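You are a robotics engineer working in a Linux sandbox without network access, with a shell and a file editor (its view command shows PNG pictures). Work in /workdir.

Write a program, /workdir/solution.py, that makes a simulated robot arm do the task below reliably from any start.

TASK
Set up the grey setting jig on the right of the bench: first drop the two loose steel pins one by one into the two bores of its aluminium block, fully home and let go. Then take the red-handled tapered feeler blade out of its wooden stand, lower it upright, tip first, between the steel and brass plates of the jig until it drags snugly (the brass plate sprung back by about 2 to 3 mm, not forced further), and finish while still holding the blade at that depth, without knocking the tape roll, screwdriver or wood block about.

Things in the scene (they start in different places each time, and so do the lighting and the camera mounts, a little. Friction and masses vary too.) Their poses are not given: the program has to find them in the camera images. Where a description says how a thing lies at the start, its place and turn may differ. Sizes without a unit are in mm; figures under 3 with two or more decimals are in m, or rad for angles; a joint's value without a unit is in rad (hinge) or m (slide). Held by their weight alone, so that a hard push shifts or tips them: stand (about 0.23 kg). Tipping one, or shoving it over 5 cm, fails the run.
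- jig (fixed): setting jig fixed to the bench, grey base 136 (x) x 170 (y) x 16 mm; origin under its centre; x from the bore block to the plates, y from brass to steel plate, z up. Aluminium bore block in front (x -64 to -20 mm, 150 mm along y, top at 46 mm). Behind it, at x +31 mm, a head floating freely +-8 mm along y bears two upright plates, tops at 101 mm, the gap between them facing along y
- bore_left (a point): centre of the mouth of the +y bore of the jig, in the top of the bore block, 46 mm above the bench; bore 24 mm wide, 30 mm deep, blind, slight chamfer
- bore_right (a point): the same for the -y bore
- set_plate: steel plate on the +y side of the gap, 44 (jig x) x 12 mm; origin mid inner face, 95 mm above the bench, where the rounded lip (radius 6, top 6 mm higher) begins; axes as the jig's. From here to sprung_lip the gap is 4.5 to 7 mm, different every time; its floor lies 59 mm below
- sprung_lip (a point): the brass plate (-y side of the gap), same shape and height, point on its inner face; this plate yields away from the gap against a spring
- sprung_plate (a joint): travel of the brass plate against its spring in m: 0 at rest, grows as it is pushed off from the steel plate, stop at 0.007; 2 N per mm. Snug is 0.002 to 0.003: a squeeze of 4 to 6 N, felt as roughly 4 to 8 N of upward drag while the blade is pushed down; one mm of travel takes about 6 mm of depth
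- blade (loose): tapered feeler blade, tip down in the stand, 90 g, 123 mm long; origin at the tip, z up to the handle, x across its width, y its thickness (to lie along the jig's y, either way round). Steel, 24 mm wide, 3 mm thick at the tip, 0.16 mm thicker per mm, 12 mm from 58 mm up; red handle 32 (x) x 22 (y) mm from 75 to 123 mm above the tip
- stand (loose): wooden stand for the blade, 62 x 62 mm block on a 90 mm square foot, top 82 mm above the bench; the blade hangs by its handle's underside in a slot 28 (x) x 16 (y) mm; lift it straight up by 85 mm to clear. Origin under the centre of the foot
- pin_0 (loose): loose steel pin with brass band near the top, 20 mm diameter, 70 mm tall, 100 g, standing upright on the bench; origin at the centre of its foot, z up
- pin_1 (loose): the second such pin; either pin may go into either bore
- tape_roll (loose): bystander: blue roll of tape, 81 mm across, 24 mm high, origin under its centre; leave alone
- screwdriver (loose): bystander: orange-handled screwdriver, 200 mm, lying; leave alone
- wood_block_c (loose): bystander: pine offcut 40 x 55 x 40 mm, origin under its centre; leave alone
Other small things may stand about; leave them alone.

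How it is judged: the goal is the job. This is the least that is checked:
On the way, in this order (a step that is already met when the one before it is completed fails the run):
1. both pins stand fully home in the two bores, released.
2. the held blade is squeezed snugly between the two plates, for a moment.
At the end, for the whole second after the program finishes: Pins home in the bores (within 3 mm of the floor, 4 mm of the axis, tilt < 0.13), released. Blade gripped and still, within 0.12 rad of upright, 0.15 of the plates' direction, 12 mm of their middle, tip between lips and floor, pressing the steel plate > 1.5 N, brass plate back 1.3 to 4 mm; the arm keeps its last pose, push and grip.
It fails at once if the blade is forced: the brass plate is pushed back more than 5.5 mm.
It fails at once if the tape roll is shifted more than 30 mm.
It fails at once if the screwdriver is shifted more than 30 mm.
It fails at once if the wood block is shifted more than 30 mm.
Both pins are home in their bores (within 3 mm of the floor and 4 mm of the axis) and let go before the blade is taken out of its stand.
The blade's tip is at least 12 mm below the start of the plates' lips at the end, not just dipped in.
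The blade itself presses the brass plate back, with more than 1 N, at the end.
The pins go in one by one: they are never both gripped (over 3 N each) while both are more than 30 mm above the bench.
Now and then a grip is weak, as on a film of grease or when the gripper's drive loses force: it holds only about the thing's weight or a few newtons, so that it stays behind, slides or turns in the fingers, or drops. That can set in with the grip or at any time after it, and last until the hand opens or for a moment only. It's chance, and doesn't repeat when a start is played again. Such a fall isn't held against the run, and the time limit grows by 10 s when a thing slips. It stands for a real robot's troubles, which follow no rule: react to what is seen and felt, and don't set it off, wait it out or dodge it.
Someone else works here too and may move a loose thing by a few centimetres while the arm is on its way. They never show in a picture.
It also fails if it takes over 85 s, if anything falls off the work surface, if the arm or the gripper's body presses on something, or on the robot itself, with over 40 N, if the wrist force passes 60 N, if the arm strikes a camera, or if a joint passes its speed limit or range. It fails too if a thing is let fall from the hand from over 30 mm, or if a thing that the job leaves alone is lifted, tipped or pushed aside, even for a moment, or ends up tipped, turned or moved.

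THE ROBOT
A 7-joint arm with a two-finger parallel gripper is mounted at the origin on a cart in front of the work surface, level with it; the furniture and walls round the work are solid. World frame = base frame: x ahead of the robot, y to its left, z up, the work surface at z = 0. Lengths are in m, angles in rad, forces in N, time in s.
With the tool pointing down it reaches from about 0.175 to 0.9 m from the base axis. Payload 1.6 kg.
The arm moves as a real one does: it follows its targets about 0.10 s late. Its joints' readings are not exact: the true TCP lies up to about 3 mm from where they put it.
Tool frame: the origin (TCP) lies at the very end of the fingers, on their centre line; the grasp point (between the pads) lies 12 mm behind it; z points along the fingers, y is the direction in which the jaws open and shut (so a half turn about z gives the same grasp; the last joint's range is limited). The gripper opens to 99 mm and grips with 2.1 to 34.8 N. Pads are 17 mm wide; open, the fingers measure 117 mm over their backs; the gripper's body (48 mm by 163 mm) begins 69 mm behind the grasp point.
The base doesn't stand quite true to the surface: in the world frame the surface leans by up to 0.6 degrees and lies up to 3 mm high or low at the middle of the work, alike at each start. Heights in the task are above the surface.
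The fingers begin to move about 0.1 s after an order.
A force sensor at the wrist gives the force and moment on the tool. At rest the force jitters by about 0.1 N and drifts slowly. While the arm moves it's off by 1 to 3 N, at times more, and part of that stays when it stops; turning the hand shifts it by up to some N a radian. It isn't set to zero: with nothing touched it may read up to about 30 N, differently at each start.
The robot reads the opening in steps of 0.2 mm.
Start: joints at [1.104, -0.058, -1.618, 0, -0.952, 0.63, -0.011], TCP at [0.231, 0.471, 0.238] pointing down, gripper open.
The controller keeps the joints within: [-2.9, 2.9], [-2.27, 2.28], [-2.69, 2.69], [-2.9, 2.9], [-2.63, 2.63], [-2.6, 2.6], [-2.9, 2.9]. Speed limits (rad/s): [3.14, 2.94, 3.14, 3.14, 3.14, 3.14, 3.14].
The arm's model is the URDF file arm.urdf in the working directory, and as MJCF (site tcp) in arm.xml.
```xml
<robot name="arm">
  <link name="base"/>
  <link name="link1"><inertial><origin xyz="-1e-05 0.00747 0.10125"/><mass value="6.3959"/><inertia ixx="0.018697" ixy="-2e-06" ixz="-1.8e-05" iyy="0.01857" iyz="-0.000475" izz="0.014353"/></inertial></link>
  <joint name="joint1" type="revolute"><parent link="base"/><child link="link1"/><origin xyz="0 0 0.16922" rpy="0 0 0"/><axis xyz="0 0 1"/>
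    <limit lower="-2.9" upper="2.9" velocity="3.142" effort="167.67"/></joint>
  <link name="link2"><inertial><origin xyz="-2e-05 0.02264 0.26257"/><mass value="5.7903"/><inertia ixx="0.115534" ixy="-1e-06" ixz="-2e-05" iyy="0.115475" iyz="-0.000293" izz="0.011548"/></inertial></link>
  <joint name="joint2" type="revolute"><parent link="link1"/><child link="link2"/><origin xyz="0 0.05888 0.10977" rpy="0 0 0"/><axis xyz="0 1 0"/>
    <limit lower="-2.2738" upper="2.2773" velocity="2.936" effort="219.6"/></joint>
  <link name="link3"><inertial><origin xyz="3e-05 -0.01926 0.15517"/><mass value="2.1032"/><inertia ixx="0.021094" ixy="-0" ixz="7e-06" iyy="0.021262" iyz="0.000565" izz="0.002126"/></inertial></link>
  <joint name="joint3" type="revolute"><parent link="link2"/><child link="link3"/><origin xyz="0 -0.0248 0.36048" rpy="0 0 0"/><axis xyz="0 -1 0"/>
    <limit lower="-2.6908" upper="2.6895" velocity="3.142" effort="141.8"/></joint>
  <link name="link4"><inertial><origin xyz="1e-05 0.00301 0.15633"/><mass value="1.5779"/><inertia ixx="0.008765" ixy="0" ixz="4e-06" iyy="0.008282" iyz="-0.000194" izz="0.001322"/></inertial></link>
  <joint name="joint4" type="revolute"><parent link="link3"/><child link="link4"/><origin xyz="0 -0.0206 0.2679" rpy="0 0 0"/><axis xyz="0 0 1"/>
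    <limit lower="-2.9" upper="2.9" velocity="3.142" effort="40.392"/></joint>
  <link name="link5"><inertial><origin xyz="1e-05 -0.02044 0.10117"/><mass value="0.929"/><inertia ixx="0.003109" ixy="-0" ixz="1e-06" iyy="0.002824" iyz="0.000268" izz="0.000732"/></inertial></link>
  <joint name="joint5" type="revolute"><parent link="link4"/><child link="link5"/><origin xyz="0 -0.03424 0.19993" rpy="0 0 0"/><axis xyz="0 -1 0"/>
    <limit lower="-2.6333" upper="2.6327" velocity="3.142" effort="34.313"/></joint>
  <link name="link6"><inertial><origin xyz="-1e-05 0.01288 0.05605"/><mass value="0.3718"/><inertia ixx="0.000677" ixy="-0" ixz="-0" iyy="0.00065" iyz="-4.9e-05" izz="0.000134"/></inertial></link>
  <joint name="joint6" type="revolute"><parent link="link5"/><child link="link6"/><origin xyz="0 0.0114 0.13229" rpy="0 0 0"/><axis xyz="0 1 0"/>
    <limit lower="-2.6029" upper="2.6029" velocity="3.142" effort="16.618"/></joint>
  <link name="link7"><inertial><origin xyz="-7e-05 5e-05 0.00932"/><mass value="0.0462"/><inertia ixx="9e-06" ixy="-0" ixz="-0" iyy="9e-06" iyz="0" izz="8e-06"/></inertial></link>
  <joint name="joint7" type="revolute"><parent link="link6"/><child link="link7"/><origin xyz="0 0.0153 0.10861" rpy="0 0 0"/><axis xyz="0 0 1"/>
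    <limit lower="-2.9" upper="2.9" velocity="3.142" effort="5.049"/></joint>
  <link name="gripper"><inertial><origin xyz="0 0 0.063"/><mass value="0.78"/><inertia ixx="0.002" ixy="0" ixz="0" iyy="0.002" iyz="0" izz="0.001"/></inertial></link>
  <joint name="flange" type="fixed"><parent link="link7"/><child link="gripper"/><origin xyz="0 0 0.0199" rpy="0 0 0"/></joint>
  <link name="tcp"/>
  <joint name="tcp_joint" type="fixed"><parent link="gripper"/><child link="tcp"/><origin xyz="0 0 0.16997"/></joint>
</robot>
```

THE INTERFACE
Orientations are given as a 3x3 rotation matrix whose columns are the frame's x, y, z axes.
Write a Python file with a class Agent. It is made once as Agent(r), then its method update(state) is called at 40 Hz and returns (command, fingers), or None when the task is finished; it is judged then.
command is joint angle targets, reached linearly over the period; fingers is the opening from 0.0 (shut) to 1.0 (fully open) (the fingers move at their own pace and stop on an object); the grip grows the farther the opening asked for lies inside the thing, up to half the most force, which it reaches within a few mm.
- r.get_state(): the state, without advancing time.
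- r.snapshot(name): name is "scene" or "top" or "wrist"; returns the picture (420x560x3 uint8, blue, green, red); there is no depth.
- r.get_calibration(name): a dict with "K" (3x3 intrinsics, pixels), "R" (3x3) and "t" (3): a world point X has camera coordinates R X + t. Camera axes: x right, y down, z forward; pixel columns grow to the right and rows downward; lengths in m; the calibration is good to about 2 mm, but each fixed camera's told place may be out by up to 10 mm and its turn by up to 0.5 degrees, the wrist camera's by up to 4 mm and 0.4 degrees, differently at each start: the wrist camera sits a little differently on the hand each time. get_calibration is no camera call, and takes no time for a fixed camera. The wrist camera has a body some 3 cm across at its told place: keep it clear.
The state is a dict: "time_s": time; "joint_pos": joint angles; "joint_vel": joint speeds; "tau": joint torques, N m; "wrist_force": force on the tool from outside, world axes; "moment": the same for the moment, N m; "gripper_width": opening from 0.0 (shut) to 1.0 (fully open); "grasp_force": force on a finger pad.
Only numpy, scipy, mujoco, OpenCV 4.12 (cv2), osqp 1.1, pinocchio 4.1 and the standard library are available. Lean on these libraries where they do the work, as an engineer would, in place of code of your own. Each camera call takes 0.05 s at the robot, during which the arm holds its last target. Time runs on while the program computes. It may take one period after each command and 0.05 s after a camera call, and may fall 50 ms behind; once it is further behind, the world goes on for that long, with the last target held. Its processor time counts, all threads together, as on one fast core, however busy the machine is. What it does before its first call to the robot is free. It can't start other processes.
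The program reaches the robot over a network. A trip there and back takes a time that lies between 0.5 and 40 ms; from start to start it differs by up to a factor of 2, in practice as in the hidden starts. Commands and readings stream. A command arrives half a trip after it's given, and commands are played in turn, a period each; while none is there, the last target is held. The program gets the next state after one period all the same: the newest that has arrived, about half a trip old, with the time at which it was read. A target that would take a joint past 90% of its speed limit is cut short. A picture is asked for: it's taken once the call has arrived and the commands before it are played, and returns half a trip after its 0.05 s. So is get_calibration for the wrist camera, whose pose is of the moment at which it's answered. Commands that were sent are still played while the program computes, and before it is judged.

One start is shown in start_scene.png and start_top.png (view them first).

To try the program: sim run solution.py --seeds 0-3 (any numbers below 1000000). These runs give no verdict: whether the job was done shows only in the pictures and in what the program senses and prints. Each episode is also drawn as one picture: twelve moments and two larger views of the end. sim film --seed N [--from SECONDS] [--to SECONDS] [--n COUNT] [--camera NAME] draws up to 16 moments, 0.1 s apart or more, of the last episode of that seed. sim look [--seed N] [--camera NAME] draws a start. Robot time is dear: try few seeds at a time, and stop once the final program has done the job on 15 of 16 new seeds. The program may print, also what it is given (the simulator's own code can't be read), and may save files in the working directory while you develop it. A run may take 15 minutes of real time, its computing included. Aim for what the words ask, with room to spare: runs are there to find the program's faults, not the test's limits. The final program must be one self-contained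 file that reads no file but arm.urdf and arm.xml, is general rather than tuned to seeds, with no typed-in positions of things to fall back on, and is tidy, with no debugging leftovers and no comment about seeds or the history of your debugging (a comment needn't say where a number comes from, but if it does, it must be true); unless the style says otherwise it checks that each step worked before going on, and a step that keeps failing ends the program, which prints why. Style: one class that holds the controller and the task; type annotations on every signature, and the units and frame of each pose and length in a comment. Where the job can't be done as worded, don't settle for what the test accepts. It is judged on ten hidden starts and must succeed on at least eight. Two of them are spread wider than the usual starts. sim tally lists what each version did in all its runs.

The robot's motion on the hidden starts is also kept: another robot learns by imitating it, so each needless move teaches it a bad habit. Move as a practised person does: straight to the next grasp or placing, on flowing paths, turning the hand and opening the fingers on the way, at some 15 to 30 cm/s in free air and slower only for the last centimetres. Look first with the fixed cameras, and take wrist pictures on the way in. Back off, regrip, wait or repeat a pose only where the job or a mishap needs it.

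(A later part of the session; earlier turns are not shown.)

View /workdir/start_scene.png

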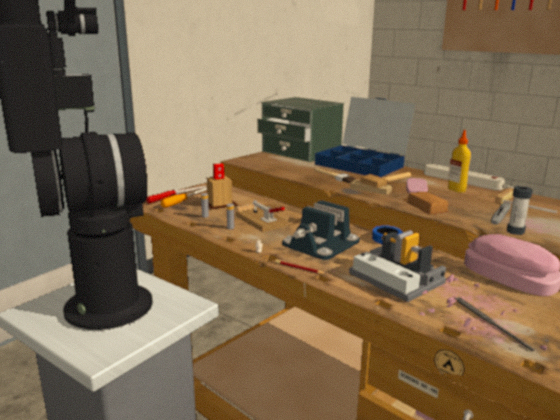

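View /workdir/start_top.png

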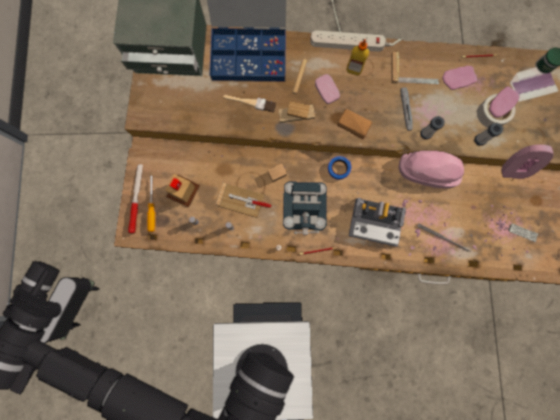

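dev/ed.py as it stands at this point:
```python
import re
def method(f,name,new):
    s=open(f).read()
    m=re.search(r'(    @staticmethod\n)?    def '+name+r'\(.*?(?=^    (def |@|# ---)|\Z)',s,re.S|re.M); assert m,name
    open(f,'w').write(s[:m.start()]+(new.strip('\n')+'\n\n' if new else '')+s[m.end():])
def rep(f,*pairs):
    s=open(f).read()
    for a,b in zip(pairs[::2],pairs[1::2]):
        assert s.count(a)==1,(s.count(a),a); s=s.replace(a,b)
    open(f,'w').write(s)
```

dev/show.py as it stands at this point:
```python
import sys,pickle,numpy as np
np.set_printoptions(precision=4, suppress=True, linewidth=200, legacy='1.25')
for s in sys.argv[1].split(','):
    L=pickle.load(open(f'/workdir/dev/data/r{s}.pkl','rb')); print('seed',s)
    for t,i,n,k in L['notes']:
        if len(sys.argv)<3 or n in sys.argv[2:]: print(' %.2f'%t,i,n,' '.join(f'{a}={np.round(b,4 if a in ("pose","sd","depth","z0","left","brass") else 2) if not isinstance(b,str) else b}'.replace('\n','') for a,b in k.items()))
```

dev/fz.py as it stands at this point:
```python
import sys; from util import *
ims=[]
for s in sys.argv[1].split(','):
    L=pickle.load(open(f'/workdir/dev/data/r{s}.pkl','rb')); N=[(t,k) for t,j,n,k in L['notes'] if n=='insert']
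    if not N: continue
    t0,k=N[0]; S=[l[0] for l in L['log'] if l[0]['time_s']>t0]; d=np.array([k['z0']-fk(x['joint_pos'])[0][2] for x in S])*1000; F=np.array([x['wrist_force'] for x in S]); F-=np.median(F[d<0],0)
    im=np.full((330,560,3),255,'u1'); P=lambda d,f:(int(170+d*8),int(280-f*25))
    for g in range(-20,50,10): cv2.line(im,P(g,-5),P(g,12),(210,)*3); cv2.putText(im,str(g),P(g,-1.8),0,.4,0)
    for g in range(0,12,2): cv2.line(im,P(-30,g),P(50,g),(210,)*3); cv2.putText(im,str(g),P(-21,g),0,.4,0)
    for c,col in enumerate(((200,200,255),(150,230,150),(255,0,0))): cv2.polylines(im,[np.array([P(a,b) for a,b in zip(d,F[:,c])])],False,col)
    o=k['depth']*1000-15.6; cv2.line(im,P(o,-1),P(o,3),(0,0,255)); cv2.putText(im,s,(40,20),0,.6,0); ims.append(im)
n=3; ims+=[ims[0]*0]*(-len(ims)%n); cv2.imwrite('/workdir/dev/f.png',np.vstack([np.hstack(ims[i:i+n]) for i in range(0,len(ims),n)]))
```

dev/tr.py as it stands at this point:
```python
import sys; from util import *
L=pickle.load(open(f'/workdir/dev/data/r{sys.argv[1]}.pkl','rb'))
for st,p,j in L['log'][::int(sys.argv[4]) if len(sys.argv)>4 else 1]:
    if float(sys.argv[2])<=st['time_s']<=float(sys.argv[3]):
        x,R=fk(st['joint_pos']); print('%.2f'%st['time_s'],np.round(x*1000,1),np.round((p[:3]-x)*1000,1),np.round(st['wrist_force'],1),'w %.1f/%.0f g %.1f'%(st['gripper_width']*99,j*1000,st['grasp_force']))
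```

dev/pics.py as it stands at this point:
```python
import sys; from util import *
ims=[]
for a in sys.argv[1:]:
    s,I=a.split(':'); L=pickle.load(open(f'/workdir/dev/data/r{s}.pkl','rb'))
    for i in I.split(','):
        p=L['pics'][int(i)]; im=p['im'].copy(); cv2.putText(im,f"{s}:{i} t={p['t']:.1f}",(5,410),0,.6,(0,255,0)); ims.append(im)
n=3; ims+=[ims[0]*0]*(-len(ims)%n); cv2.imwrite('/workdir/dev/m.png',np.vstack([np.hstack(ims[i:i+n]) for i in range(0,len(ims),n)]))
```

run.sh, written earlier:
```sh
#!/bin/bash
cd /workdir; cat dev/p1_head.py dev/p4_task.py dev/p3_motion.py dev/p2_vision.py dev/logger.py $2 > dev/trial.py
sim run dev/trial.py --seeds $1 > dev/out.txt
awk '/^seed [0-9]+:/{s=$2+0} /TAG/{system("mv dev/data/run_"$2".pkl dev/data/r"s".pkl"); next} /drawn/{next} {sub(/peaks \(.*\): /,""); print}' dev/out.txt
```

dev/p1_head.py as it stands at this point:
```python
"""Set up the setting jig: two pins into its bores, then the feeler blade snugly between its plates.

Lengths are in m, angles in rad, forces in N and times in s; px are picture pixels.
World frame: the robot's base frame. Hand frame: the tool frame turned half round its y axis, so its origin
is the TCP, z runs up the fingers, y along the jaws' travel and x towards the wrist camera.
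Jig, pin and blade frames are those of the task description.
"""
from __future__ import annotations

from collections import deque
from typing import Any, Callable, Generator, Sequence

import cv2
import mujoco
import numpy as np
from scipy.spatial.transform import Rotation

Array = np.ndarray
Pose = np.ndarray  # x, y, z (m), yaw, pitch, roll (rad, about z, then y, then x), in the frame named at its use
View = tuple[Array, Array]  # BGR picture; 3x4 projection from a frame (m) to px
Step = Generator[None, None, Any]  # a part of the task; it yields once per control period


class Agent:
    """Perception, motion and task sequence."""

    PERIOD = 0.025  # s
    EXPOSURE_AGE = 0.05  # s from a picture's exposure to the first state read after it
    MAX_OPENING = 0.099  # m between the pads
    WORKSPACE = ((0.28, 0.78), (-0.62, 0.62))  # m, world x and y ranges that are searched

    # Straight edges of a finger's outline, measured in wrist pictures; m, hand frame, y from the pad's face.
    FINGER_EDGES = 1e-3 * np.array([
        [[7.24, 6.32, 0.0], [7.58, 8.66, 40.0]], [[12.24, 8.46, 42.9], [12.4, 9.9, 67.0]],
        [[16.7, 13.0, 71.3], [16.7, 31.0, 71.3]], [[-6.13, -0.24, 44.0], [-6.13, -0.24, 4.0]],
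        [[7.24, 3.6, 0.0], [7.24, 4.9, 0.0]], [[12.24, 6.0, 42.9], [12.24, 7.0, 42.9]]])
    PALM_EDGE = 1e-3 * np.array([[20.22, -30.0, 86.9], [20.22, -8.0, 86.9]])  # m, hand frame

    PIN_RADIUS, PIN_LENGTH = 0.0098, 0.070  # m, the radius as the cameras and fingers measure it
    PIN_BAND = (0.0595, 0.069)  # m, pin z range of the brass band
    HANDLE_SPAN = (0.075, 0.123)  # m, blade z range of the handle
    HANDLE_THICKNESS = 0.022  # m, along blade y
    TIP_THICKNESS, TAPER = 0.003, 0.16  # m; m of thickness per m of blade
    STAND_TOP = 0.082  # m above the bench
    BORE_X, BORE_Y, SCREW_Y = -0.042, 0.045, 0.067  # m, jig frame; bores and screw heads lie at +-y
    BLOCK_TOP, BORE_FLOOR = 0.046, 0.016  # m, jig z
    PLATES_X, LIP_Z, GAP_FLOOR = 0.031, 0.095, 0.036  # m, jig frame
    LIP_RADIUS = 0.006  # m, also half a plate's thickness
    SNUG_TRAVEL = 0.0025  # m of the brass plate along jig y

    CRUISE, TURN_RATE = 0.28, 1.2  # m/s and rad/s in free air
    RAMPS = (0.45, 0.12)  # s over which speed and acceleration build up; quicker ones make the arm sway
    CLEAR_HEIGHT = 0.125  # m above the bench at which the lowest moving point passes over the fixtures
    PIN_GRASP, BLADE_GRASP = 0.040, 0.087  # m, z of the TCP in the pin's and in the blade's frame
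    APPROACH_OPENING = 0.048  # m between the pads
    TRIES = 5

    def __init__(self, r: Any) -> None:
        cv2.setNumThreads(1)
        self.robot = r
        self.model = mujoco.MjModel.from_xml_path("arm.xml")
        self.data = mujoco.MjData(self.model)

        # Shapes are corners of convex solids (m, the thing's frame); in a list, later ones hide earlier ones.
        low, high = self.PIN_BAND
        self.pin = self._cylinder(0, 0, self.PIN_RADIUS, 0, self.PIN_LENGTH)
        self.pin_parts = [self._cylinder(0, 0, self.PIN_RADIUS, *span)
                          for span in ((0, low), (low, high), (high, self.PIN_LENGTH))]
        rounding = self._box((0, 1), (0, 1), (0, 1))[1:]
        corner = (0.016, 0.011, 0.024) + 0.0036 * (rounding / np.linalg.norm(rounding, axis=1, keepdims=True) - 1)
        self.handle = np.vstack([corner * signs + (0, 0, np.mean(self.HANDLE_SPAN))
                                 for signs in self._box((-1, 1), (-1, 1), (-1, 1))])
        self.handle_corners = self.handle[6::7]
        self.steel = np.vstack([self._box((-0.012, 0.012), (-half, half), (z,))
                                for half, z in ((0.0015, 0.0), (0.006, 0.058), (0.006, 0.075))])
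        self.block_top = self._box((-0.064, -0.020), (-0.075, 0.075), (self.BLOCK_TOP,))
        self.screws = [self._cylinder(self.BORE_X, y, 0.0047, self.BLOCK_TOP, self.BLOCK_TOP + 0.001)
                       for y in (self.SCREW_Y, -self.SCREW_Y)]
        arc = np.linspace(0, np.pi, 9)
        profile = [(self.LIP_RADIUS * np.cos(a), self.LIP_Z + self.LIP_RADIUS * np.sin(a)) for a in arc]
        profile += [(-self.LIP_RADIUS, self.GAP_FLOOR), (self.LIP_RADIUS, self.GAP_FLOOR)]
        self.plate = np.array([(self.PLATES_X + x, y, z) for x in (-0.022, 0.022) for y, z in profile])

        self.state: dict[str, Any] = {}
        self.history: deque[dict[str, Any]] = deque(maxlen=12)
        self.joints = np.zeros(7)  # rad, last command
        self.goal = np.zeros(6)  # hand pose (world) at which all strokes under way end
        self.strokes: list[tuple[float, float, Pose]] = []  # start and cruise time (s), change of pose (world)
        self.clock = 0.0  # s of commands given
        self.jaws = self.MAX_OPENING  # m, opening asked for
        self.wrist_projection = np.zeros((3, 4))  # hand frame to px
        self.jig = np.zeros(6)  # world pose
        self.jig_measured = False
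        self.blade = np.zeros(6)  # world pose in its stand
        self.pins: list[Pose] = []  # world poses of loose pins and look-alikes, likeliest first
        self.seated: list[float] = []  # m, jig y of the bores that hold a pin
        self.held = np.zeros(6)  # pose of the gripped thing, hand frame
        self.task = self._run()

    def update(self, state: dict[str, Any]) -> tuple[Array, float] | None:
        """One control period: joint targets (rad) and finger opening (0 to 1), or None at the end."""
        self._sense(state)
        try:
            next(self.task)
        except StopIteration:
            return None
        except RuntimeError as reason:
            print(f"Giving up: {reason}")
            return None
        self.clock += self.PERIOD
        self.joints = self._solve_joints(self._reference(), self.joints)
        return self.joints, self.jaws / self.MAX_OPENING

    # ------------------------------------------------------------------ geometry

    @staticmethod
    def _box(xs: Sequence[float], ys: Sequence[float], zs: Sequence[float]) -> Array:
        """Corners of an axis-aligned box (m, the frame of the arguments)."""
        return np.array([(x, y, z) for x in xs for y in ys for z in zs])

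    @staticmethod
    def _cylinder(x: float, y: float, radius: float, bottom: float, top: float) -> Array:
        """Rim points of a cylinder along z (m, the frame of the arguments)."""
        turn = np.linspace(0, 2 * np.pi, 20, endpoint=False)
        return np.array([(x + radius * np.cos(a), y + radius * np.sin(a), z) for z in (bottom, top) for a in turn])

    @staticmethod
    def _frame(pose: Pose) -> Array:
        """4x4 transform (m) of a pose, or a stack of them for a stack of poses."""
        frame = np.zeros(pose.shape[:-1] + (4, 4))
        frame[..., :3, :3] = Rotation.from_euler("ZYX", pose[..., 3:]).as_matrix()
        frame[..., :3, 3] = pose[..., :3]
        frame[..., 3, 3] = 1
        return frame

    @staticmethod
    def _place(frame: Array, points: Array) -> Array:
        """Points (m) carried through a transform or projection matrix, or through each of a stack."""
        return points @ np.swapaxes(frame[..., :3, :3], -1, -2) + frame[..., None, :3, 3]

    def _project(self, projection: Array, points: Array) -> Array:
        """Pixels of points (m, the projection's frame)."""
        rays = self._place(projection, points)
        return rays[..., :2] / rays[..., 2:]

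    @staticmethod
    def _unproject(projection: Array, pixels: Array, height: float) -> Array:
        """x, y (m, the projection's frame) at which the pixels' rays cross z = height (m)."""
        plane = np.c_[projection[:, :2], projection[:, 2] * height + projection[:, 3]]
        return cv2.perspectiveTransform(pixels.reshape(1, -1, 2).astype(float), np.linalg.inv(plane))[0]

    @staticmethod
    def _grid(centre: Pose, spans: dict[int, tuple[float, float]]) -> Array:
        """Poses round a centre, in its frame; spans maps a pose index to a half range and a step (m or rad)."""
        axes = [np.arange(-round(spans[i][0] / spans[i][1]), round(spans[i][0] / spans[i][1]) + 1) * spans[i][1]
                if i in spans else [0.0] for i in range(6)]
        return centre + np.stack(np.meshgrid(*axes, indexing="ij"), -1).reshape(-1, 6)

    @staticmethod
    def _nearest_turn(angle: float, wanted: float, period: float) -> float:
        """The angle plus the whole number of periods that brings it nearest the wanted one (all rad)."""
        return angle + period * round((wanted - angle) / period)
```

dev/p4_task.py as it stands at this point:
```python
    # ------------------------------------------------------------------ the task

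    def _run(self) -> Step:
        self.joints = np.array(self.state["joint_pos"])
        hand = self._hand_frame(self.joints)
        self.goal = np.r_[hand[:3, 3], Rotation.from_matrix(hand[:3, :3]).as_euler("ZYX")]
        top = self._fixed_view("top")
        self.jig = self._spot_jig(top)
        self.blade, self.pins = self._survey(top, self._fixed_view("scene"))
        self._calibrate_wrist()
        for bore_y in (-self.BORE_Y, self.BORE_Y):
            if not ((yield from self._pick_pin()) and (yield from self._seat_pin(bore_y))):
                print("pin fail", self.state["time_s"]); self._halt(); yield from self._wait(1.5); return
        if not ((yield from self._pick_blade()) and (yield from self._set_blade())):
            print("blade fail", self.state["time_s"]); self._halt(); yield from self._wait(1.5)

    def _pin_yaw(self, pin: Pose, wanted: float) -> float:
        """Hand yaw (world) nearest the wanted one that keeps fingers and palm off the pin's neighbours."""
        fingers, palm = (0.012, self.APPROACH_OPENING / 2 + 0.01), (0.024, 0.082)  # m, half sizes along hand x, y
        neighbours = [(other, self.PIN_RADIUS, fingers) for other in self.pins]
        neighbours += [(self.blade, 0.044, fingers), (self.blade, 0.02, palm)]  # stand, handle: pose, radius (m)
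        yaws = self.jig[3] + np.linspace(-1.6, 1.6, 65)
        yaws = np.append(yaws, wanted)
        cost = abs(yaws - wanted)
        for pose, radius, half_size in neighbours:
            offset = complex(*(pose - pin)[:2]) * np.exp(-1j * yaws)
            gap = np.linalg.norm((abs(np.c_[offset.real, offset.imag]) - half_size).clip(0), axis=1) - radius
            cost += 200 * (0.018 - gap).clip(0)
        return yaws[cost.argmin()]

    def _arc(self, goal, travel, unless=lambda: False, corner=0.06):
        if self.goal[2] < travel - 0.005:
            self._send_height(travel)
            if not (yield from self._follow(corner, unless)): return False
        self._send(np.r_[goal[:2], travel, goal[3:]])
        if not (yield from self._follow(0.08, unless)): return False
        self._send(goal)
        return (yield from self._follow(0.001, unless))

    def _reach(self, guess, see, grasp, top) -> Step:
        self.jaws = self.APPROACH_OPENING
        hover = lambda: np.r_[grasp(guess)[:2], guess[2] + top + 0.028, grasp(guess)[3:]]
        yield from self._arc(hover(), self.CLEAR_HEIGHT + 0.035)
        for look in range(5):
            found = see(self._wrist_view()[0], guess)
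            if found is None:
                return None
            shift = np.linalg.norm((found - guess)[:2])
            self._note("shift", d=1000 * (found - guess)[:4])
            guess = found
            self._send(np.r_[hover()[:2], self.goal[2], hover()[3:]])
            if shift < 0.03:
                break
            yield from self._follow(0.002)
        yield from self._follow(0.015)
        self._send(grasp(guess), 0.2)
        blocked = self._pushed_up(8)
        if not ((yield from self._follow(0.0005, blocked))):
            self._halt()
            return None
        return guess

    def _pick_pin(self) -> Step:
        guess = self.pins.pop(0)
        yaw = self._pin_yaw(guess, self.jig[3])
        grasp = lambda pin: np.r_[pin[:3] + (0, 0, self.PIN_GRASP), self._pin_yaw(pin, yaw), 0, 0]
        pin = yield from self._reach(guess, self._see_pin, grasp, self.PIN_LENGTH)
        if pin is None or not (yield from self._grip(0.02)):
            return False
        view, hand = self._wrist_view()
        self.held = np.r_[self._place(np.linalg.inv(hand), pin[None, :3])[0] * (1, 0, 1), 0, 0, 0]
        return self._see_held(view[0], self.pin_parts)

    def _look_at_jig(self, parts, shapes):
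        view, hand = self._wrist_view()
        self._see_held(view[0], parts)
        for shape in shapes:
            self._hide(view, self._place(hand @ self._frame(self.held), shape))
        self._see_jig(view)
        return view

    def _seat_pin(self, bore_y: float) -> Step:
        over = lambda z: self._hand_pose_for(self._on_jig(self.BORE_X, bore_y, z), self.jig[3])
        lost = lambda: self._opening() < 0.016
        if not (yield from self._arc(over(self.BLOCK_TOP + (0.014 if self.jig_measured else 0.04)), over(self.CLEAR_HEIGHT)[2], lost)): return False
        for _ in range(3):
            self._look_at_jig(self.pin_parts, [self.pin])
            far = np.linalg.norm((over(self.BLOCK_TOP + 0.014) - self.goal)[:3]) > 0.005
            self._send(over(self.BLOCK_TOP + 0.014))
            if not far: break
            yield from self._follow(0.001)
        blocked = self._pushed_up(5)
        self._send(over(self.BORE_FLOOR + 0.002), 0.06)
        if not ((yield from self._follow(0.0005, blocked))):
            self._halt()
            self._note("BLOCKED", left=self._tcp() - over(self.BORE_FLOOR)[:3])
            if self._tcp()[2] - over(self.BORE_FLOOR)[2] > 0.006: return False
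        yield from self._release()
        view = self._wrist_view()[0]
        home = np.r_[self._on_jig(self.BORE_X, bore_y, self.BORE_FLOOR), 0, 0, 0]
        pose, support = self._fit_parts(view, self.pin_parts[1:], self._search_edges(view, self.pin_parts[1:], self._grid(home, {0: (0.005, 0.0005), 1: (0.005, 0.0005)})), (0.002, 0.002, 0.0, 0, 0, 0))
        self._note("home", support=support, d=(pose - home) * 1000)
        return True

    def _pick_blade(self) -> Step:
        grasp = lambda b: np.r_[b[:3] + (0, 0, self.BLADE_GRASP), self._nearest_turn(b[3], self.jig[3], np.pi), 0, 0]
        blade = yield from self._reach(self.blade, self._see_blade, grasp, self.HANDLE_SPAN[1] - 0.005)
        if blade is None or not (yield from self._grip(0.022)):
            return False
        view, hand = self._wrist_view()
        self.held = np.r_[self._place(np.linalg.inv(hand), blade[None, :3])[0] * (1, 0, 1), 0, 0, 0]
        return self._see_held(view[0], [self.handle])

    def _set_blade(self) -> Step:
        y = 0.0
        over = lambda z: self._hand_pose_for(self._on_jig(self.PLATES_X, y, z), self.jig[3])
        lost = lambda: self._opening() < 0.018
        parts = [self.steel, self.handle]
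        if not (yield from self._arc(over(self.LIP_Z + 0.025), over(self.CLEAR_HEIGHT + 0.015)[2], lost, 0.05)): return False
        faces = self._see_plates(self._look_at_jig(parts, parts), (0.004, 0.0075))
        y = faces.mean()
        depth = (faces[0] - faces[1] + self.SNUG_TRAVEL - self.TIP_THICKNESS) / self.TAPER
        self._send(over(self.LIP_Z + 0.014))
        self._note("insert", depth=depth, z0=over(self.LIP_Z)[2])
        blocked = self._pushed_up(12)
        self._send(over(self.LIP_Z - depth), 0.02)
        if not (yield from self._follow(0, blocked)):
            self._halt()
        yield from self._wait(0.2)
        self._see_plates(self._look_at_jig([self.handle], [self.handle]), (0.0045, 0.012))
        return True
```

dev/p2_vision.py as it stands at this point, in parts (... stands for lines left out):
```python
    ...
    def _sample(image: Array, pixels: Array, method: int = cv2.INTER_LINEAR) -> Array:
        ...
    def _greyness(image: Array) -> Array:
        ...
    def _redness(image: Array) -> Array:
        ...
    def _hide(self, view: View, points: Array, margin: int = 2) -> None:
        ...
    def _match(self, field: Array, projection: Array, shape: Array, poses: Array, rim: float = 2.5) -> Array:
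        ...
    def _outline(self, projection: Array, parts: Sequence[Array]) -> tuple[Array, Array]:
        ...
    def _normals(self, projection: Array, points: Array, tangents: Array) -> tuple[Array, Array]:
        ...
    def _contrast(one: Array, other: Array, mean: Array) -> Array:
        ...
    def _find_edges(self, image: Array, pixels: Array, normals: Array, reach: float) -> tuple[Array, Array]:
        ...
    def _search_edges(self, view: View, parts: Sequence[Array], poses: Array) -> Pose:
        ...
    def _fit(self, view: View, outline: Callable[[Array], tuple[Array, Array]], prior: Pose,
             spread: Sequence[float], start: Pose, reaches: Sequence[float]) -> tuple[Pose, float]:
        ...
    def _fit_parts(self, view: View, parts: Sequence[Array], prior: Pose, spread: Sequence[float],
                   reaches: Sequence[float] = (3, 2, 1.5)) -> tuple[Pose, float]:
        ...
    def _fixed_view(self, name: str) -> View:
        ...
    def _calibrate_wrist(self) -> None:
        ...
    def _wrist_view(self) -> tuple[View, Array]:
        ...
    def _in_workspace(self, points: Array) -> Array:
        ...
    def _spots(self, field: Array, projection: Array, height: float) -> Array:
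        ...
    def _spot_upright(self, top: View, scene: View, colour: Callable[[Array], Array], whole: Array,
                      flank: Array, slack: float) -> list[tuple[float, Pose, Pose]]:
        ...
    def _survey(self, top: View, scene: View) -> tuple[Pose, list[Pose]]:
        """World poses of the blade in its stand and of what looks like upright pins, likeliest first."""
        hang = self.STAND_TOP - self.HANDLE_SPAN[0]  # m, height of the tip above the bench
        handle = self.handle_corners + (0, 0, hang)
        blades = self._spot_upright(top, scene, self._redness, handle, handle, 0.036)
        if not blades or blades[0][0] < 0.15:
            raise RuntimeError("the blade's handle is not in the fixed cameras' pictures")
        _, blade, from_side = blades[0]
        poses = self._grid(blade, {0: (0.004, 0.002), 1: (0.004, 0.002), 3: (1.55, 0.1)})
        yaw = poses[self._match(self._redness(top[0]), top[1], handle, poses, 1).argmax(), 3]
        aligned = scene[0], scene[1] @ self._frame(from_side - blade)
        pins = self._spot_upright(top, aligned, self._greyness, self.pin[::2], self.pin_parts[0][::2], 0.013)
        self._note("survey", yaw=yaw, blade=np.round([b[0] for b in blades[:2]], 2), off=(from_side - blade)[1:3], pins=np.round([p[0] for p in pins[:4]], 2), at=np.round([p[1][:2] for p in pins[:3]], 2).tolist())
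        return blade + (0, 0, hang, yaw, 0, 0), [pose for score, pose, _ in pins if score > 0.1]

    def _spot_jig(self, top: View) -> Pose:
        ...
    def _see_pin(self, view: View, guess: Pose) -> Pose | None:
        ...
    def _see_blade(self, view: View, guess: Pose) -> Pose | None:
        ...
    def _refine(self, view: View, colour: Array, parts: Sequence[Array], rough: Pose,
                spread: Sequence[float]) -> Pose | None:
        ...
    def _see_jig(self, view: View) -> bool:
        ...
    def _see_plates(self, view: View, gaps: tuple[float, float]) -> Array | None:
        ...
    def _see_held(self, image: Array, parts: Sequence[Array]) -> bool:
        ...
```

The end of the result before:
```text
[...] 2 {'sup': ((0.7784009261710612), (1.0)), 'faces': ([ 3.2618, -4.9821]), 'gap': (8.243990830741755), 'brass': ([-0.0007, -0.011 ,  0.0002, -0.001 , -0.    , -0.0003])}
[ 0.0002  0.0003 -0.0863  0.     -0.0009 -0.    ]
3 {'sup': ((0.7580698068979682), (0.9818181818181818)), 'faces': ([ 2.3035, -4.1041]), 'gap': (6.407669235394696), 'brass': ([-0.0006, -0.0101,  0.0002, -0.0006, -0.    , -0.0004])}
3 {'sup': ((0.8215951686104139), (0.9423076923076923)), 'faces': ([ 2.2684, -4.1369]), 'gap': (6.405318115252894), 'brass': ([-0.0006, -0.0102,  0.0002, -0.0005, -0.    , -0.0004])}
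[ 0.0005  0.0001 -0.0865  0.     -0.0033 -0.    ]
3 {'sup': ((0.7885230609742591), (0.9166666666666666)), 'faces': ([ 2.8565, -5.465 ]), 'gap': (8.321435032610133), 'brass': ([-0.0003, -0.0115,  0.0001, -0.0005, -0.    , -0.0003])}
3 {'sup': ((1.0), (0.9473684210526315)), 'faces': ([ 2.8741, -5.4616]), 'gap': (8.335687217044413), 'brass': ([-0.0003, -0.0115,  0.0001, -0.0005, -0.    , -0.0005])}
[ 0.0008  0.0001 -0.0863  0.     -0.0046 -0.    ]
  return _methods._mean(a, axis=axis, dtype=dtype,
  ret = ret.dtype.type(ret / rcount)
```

```bash
cd /workdir/dev; python3 - <<'E'
from ed import *
rep('p1_head.py',"PIN_BAND = (0.0595, 0.069)  # m, pin z range of the brass band","PIN_BAND = (0.0598, 0.0695)  # m, pin z range of the brass band\n    PIN_CHAMFER = 0.003  # m of the foot that are too thin to show in its outline","((0, low),","((self.PIN_CHAMFER, low),",
"    SNUG_TRAVEL = 0.0025  # m of the brass plate along jig y\n","    SNUG_TRAVEL = 0.0025  # m of the brass plate along jig y\n    CONTACT_GIVE = 0.0005  # m by which the measured gap stays below the blade's thickness\n")
rep('p4_task.py',"+ self.SNUG_TRAVEL -","+ self.SNUG_TRAVEL + self.CONTACT_GIVE -","self._look_at_jig([self.handle], [self.handle])","self._look_at_jig([self.handle], parts)","self._look_at_jig(parts, parts)","self._look_at_jig([self.handle], parts)")
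rep('p2_vision.py',"""        poses = self._grid(blade, {0: (0.004, 0.002), 1: (0.004, 0.002), 3: (1.55, 0.1)})
        yaw = poses[self._match(self._redness(top[0]), top[1], handle, poses, 1).argmax(), 3]
""","""        square = self._search_edges(top, self.stand, self._grid(blade, {0: (0.006, 0.002), 1: (0.006, 0.002),
                                                                        3: (0.8, 0.05)}))
        poses = square + np.outer((0, 1), (0, 0, 0, np.pi / 2, 0, 0))
        yaw = poses[self._match(self._redness(top[0]), top[1], handle, poses, 1).argmax(), 3]
""","return blade + (0, 0, hang, yaw, 0, 0)","return np.r_[square[:2], hang, yaw, 0, 0]")
rep('p1_head.py',"        self.block_top =","""        self.stand = [self._box((-half, half), (-half, half), heights)
                      for half, heights in ((0.045, (0, 0.006)), (0.031, (0.006, self.STAND_TOP)),
                                            (0.031, (self.STAND_TOP,)))]
        self.block_top =""")
E
./run.sh 4-11; python3 show.py 4,5,6,7,8,9,10,11 survey refine shift home plates BLOCKED | cut -c1-130; python3 fz.py 4,5,6,7,8,9,10,11
```

```text
seed 4: ran (29.51 s)
  {'wrist_N': 2.09, 'joint_speed': 0.21}
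  printed:
seed 5: ran (5.31 s)
  {'wrist_N': 0.65, 'joint_speed': 0.2}
  printed:
    pin fail 2.325
seed 6: ran (20.03 s)
  {'wrist_N': 20.06, 'joint_speed': 0.2}
  printed:
    pin fail 17.025
seed 7: ran (31.04 s)
  {'wrist_N': 2.06, 'joint_speed': 0.2}
  printed:
seed 8: ran (30.1 s)
  {'wrist_N': 1.78, 'joint_speed': 0.21}; upsets: ['pin_0 was moved 16 mm at 2.8 s']
  printed:
seed 9: ran (31.37 s)
  {'wrist_N': 1.83, 'joint_speed': 0.2}; upsets: ['pin_0 was moved 22 mm at 1.9 s']
  printed:
seed 10: ran (30.78 s)
  {'wrist_N': 1.83, 'joint_speed': 0.21}
  printed:
seed 11: ran (30.2 s)
  {'wrist_N': 1.97, 'joint_speed': 0.21}
  printed:
8 run
seed 4
 0.00 1 survey yaw=-0.1 blade=[0.78 0.03] off=[0.01 0.  ] pins=[0.37 0.35 0.2  0.04] at=[[ 0.44  0.15] [ 0.46 -0.02] [ 0.39 -0.06]
 2.41 3 refine score=0.6200000047683716 support=0.93 pose=[ 0.4495  0.1487 -0.0015  0.      0.      0.    ]
 2.41 3 shift d=[ 6.62 -3.17 -1.46  0.  ]
 8.82 7 home support=0.83 d=[ 1.4  -2.52 -0.   -0.   -0.   -0.  ]
 11.49 8 refine score=0.5299999713897705 support=0.95 pose=[ 0.4652 -0.0229 -0.0015 -0.      0.      0.    ]
 11.49 8 shift d=[ 8.4  -2.62 -1.48 -0.  ]
 16.43 11 home support=0.83 d=[ 1.11  0.11 -0.   -0.   -0.   -0.  ]
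 19.84 12 refine score=0.699999988079071 support=0.77 pose=[ 0.4981  0.3429  0.0053 -0.0833  0.      0.    ]
 19.84 12 shift d=[ 5.53  0.53 -1.71 16.66]
 24.82 14 plates sup=[0.53 1.  ] faces=[ 2.55 -2.66] gap=5.21 brass=[-0.0007 -0.0087  0.0001 -0.0005 -0.     -0.0002]
 27.99 15 plates sup=[0.48 1.  ] faces=[ 4.04 -3.54] gap=7.58 brass=[-0.0008 -0.0095  0.0002  0.0001 -0.      0.0003]
seed 5
 0.00 1 survey yaw=-0.65 blade=[0.67 0.02] off=[0.01 0.  ] pins=[0.36 0.31 0.3  0.04] at=[[ 0.4   0.14] [ 0.45 -0.03] [ 0.39 -0.06
 2.33 3 refine score=0.1899999976158142 support=0.82 pose=[ 0.403   0.1422 -0.0013  0.      0.      0.    ]
 2.33 3 refine score=0.019999999552965164 support=0.17 pose=[ 0.3975  0.1626 -0.      0.     -0.      0.    ]
 2.33 3 refine score=0.12999999523162842 support=0.09 pose=[ 0.3672  0.1036  0.      0.     -0.     -0.    ]
 2.33 3 refine score=0.10000000149011612 support=0.09 pose=[ 0.3793  0.2062  0.0001  0.      0.     -0.    ]
 2.33 3 refine score=-0.009999999776482582 support=0.0 pose=[ 0.3479  0.1975 -0.     -0.      0.     -0.    ]
seed 6
 0.00 1 survey yaw=0.05 blade=[0.59 0.06] off=[0.01 0.01] pins=[0.59 0.5  0.19 0.08] at=[[ 0.44  0.12] [ 0.46  0.04] [ 0.4  -0.07]
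 2.49 3 refine score=0.7300000190734863 support=0.85 pose=[ 0.4368  0.1169 -0.0017  0.      0.      0.    ]
 2.49 3 shift d=[ 0.88  1.53 -1.7   0.  ]
 9.06 7 home support=0.82 d=[ 2.05  0.88 -0.   -0.    0.   -0.  ]
 12.12 8 refine score=0.6800000071525574 support=0.94 pose=[ 0.4638  0.0389 -0.0013  0.      0.      0.    ]
 12.12 8 shift d=[ 0.06  1.8  -1.35  0.  ]
 17.02 10 BLOCKED left=[ 0.0001 -0.      0.0099]
seed 7
 0.00 1 survey yaw=0.2 blade=[0.69 0.03] off=[0. 0.] pins=[0.27 0.26 0.18 0.05] at=[[ 0.47  0.05] [ 0.46  0.12] [ 0.4  -0.06]]
 2.73 3 refine score=0.5799999833106995 support=0.94 pose=[ 0.469   0.0479 -0.0014 -0.      0.      0.    ]
 2.73 3 shift d=[-1.87  0.04 -1.39 -0.  ]
 8.94 7 home support=0.8 d=[ 1.14 -0.71 -0.   -0.   -0.   -0.  ]
 12.28 8 refine score=0.5899999737739563 support=0.94 pose=[ 0.4619  0.1214 -0.0013 -0.      0.      0.    ]
 12.28 8 shift d=[-2.24 -1.74 -1.27 -0.  ]
 17.88 11 home support=0.85 d=[ 0.31 -0.14 -0.   -0.   -0.   -0.  ]
 21.32 12 refine score=0.949999988079071 support=0.84 pose=[ 0.6254  0.2896  0.0061  0.2105 -0.      0.    ]
 21.32 12 shift d=[-1.81 -1.69 -0.91 10.53]
 26.22 14 plates sup=[0.49 1.  ] faces=[-1.42 -7.14] gap=5.72 brass=[-0.0004 -0.0131  0.0001 -0.0003 -0.     -0.0002]
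 29.56 15 plates sup=[0.61 1.  ] faces=[-0.77 -9.11] gap=8.34 brass=[-0.0003 -0.0151  0.0001 -0.0002 -0.      0.0002]
seed 8
 0.00 1 survey yaw=0.05 blade=[0.81 0.06] off=[-0.  0.] pins=[0.38 0.35 0.08 0.08] at=[[ 0.44  0.22] [ 0.42  0.03] [ 0.7  -0.25]]
 2.17 3 refine score=0.41999998688697815 support=0.86 pose=[ 0.436   0.2273 -0.0013 -0.      0.      0.    ]
 2.17 3 shift d=[-0.37  4.06 -1.25 -0.  ]
 8.97 7 home support=0.8 d=[ 1.6   1.44 -0.   -0.    0.   -0.  ]
 11.94 8 refine score=0.5099999904632568 support=0.86 pose=[ 0.4316  0.0509 -0.0013 -0.      0.      0.    ]
 11.94 8 shift d=[ 9.41 17.27 -1.34 -0.  ]
 17.46 11 home support=0.88 d=[ 1.11  1.78 -0.    0.   -0.    0.  ]
 20.80 12 refine score=0.8799999952316284 support=0.6 pose=[ 0.6254  0.2593  0.0061  0.0394 -0.      0.    ]
 20.80 12 shift d=[ -1.97   4.06  -0.93 -10.56]
 25.53 14 plates sup=[0.7 1. ] faces=[-1.96 -6.8 ] gap=4.84 brass=[-0.0006 -0.0128  0.0002 -0.0002 -0.     -0.0005]
 28.60 15 plates sup=[0.88 1.  ] faces=[-0.98 -8.27] gap=7.29 brass=[-0.0006 -0.0143  0.0002 -0.0004 -0.     -0.0007]
seed 9
 0.00 1 survey yaw=0.2 blade=[0.74 0.03] off=[0.02 0.01] pins=[0.47 0.4  0.19 0.04] at=[[ 0.48  0.11] [ 0.48  0.18] [ 0.41 -0.06]]
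 2.58 3 refine score=0.4000000059604645 support=0.98 pose=[ 0.4494  0.0936 -0.0014  0.      0.      0.    ]
 2.58 3 shift d=[-29.88 -16.02  -1.39   0.  ]
 3.23 4 refine score=0.5199999809265137 support=0.96 pose=[ 0.4486  0.0932 -0.0026  0.      0.      0.    ]
 3.23 4 shift d=[-0.83 -0.4  -1.18  0.  ]
 9.52 8 home support=0.89 d=[ 0.93  0.93 -0.    0.   -0.   -0.  ]
 12.91 9 refine score=0.5299999713897705 support=0.99 pose=[ 0.4725  0.1738 -0.0013  0.      0.      0.    ]
 12.91 9 shift d=[-10.42  -5.18  -1.31   0.  ]
 18.54 12 home support=0.86 d=[ 0.62  0.63 -0.    0.   -0.   -0.  ]
 21.76 13 refine score=0.6399999856948853 support=0.99 pose=[ 0.6715  0.2436  0.0065  0.1976 -0.      0.    ]
 21.76 13 shift d=[-10.73  -3.99  -0.46  -2.43]
 26.32 15 plates sup=[0.44 1.  ] faces=[7.87 1.52] gap=6.35 brass=[-0.0006 -0.0045  0.0001 -0.0007 -0.      0.0001]
 29.86 16 plates sup=[0.53 1.  ] faces=[9.13 0.2 ] gap=8.93 brass=[-0.0005 -0.0058  0.0001 -0.0002 -0.     -0.0004]
seed 10
 0.00 1 survey yaw=0.15 blade=[0.75 0.06] off=[-0.    0.02] pins=[0.34 0.34 0.13 0.09] at=[[0.44 0.04] [0.49 0.24] [0.55 0.04]]
 2.73 3 refine score=0.6200000047683716 support=1.0 pose=[ 0.4417  0.0403 -0.0017 -0.      0.      0.    ]
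 2.73 3 shift d=[ 2.22 -3.6  -1.69 -0.  ]
 8.82 7 home support=0.86 d=[ 1.89  0.09 -0.    0.   -0.    0.  ]
 12.47 8 refine score=0.6200000047683716 support=0.92 pose=[ 0.492   0.237  -0.0012 -0.     -0.      0.    ]
 12.47 8 shift d=[ 0.59 -3.43 -1.2  -0.  ]
 18.38 11 home support=0.79 d=[ 0.81 -0.37 -0.    0.   -0.   -0.  ]
 21.54 12 refine score=0.8799999952316284 support=0.75 pose=[ 0.6033  0.2306  0.006   0.1333 -0.      0.    ]
 21.54 12 shift d=[ -0.79  -3.62  -0.99 -16.75]
 26.18 14 plates sup=[0.71 1.  ] faces=[ 2.65 -2.3 ] gap=4.95 brass=[-0.0006 -0.0083  0.0002 -0.0007 -0.     -0.0003]
 29.27 15 plates sup=[0.82 1.  ] faces=[ 3.82 -3.77] gap=7.6 brass=[-0.0005 -0.0098  0.0002 -0.0003 -0.     -0.    ]
seed 11
 0.00 1 survey yaw=-0.25 blade=[0.77 0.02] off=[-0. -0.] pins=[0.52 0.49 0.09 0.04] at=[[ 0.49  0.23] [ 0.43  0.04] [ 0.38 -0.06]]
 2.28 3 refine score=0.6299999952316284 support=0.9 pose=[ 0.5044  0.229  -0.0004  0.      0.      0.    ]
 2.28 3 shift d=[14.05  0.8  -0.45  0.  ]
 9.04 7 home support=0.78 d=[ 1.8   0.44 -0.   -0.    0.   -0.  ]
 11.91 8 refine score=0.6200000047683716 support=0.97 pose=[ 0.4487  0.0376 -0.0006  0.      0.      0.    ]
 11.91 8 shift d=[14.01  0.96 -0.63  0.  ]
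 17.05 11 home support=0.87 d=[ 1.2   0.14 -0.    0.    0.   -0.  ]
 20.42 12 refine score=0.8199999928474426 support=0.72 pose=[ 0.6408  0.2876  0.0054 -0.277   0.      0.    ]
 20.42 12 shift d=[ 12.39   3.33  -1.56 -27.  ]
 25.32 14 plates sup=[0.65 1.  ] faces=[ 2.08 -3.78] gap=5.86 brass=[-0.0005 -0.0098  0.0001 -0.0005 -0.     -0.0007]
 28.71 15 plates sup=[0.82 1.  ] faces=[ 3.01 -5.18] gap=8.19 brass=[-0.0006 -0.0112  0.0002 -0.0002 -0.     -0.0007]
```

```bash
cd /workdir; python3 dev/show.py 6 held jig | cut -c1-150; python3 dev/tr.py 6 16.5 17.4; python3 dev/pics.py 5:3 6:9,10,-1,-2 4:7
```

View /workdir/dev/m.png

```text
seed 6
 3.63 4 held support=0.87 pose=[-0.0003 -0.0001 -0.0406 -0.      0.0068  0.    ] d=[-0.15 -0.06 -0.4  -0.    6.85  0.  ]
 7.03 5 held support=0.94 pose=[-0.0003 -0.     -0.0406 -0.      0.0073  0.    ] d=[ 0.02  0.04 -0.01 -0.    0.45  0.  ]
 7.03 5 jig support=0.95 pose=[ 0.5317 -0.4338 -0.0036 -0.0761  0.     -0.    ] d=[-0.23  1.83 -3.56 -4.89  0.   -0.  ]
 7.67 6 held support=0.82 pose=[-0.0002 -0.     -0.0408 -0.      0.0058  0.    ] d=[ 0.05 -0.03 -0.2  -0.   -1.54  0.  ]
 7.67 6 jig support=0.95 pose=[ 0.5318 -0.4337 -0.0036 -0.0758  0.     -0.    ] d=[ 0.06  0.16 -0.01  0.33  0.   -0.  ]
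 13.23 9 held support=0.97 pose=[ 0.     -0.0001 -0.0404 -0.      0.0057  0.    ] d=[ 0.09 -0.13 -0.34 -0.    5.73  0.  ]
 16.05 10 held support=0.44 pose=[ 0.0004 -0.0003 -0.0407 -0.      0.0077  0.    ] d=[ 0.4  -0.17 -0.22 -0.    1.98  0.  ]
 16.05 10 jig support=0.9 pose=[ 0.5318 -0.4332 -0.0033 -0.0771  0.     -0.    ] d=[ 0.04  0.5   0.3  -1.27  0.    0.  ]
16.50 [ 493.3 -385.4   92.9] [-0.6  0.6 -7.2] [-0.6  4.6 -0. ] w 19.5/8 g 17.4
16.52 [ 493.2 -385.3   91.8] [-0.5  0.5 -7.4] [-0.2  4.3  0.5] w 19.5/8 g 17.4
16.55 [ 493.1 -385.2   90.6] [-0.4  0.5 -7.6] [0.1 4.2 0.4] w 19.5/8 g 17.4
16.57 [ 493.1 -385.1   89.3] [-0.4  0.4 -7.8] [ 0.3  4.5 -0.2] w 19.5/8 g 17.4
16.60 [ 493.  -385.    87.9] [-0.3  0.3 -8. ] [-0.1  4.  -0.3] w 19.5/8 g 17.4
16.62 [ 492.9 -384.9   86.5] [-0.2  0.2 -8. ] [-0.1  3.5 -0.4] w 19.5/8 g 17.4
16.65 [ 492.9 -384.9   85. ] [-0.2  0.1 -8. ] [0.5 3.4 0.2] w 19.5/8 g 17.4
16.68 [ 492.8 -384.8   83.5] [-0.1  0.1 -8. ] [-0.   4.6  0. ] w 19.5/8 g 17.4
16.70 [ 492.7 -384.7   81.9] [-0.1  0.  -8. ] [-0.2  3.9 -0.2] w 19.5/8 g 17.4
16.73 [ 492.7 -384.7   80.4] [-0.  -0.  -7.9] [-0.3  4.  -0.1] w 19.5/8 g 17.4
16.75 [ 492.6 -384.7   78.8] [ 0.  -0.1 -7.8] [ 0.1  4.  -0.5] w 19.5/8 g 17.4
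16.77 [ 492.6 -384.6   77.2] [ 0.1 -0.1 -7.7] [-0.3  4.1 -0.4] w 19.5/8 g 17.4
16.80 [ 492.6 -384.6   75.6] [ 0.1 -0.1 -7.6] [-0.5  4.5 -0.1] w 19.5/8 g 17.4
16.82 [ 492.6 -384.6   74.1] [ 0.1 -0.1 -7.4] [-0.4  4.9  0. ] w 19.5/8 g 17.4
16.85 [ 492.6 -384.6   72.5] [ 0.1 -0.1 -7.2] [0.  5.1 0.4] w 19.5/8 g 17.4
16.88 [ 492.6 -384.6   71. ] [ 0.1 -0.1 -6.9] [-0.1  5.3  0.4] w 19.5/8 g 17.4
16.90 [ 492.6 -384.6   69.5] [ 0.1 -0.1 -6.6] [-0.1  4.7  0.6] w 19.5/8 g 17.4
16.93 [ 492.6 -384.6   68.1] [ 0.1 -0.1 -6.2] [-0.3  4.2  0.6] w 19.5/8 g 17.4
16.95 [ 492.6 -384.6   66.7] [ 0.1 -0.1 -5.8] [-0.5  4.1  0.5] w 19.5/8 g 17.4
16.98 [ 492.6 -384.6   65.3] [ 0.1 -0.2 -5.4] [-0.9  3.8  0. ] w 19.5/8 g 17.4
17.00 [ 492.5 -384.6   64.1] [ 0.2 -0.2 -4.9] [-0.8  3.9 -0.6] w 19.5/8 g 17.4
17.02 [ 492.7 -384.7   63.3] [0. 0. 0.] [-2.   4.7 21.2] w 19.5/8 g 17.4
17.05 [ 493.2 -385.1   63.1] [-0.5  0.3  0.1] [-3.2  5.8 29.7] w 19.5/8 g 17.5
17.07 [ 493.6 -385.3   63.2] [-0.8  0.6  0.1] [-2.8  6.5 20.1] w 19.5/8 g 17.5
17.10 [ 493.6 -385.4   63.3] [-0.9  0.7 -0. ] [-2.6  5.7 12.4] w 19.5/8 g 17.4
17.12 [ 493.7 -385.5   63.3] [-1.   0.7 -0. ] [-1.4  4.8  6. ] w 19.5/8 g 17.4
17.15 [ 493.8 -385.5   63.4] [-1.   0.8 -0.1] [-0.5  4.5  1.3] w 19.5/8 g 17.4
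17.18 [ 493.8 -385.5   63.4] [-1.   0.8 -0.1] [-0.5  4.4  1.6] w 19.5/8 g 17.4
17.20 [ 493.7 -385.5   63.4] [-1.   0.7 -0.1] [-0.4  4.1  2.6] w 19.5/8 g 17.4
17.23 [ 493.7 -385.4   63.4] [-1.   0.7 -0.1] [-0.5  4.   2.7] w 19.5/8 g 17.4
17.25 [ 493.7 -385.4   63.4] [-0.9  0.7 -0.1] [-0.2  4.   2.6] w 19.5/8 g 17.4
17.27 [ 493.6 -385.4   63.4] [-0.9  0.7 -0.1] [-0.2  4.1  2.9] w 19.5/8 g 17.4
17.30 [ 493.6 -385.4   63.4] [-0.9  0.6 -0.1] [-0.4  4.   3.1] w 19.5/8 g 17.4
17.32 [ 493.6 -385.3   63.4] [-0.8  0.6 -0.1] [-0.3  4.   2.8] w 19.5/8 g 17.4
17.35 [ 493.5 -385.3   63.4] [-0.8  0.6 -0.1] [-0.3  4.   2.9] w 19.5/8 g 17.4
17.38 [ 493.5 -385.3   63.4] [-0.7  0.5 -0.1] [-0.2  4.1  3.3] w 19.5/8 g 17.4
17.40 [ 493.4 -385.2   63.4] [-0.7  0.5 -0.1] [-0.1  4.1  3. ] w 19.5/8 g 17.4
```

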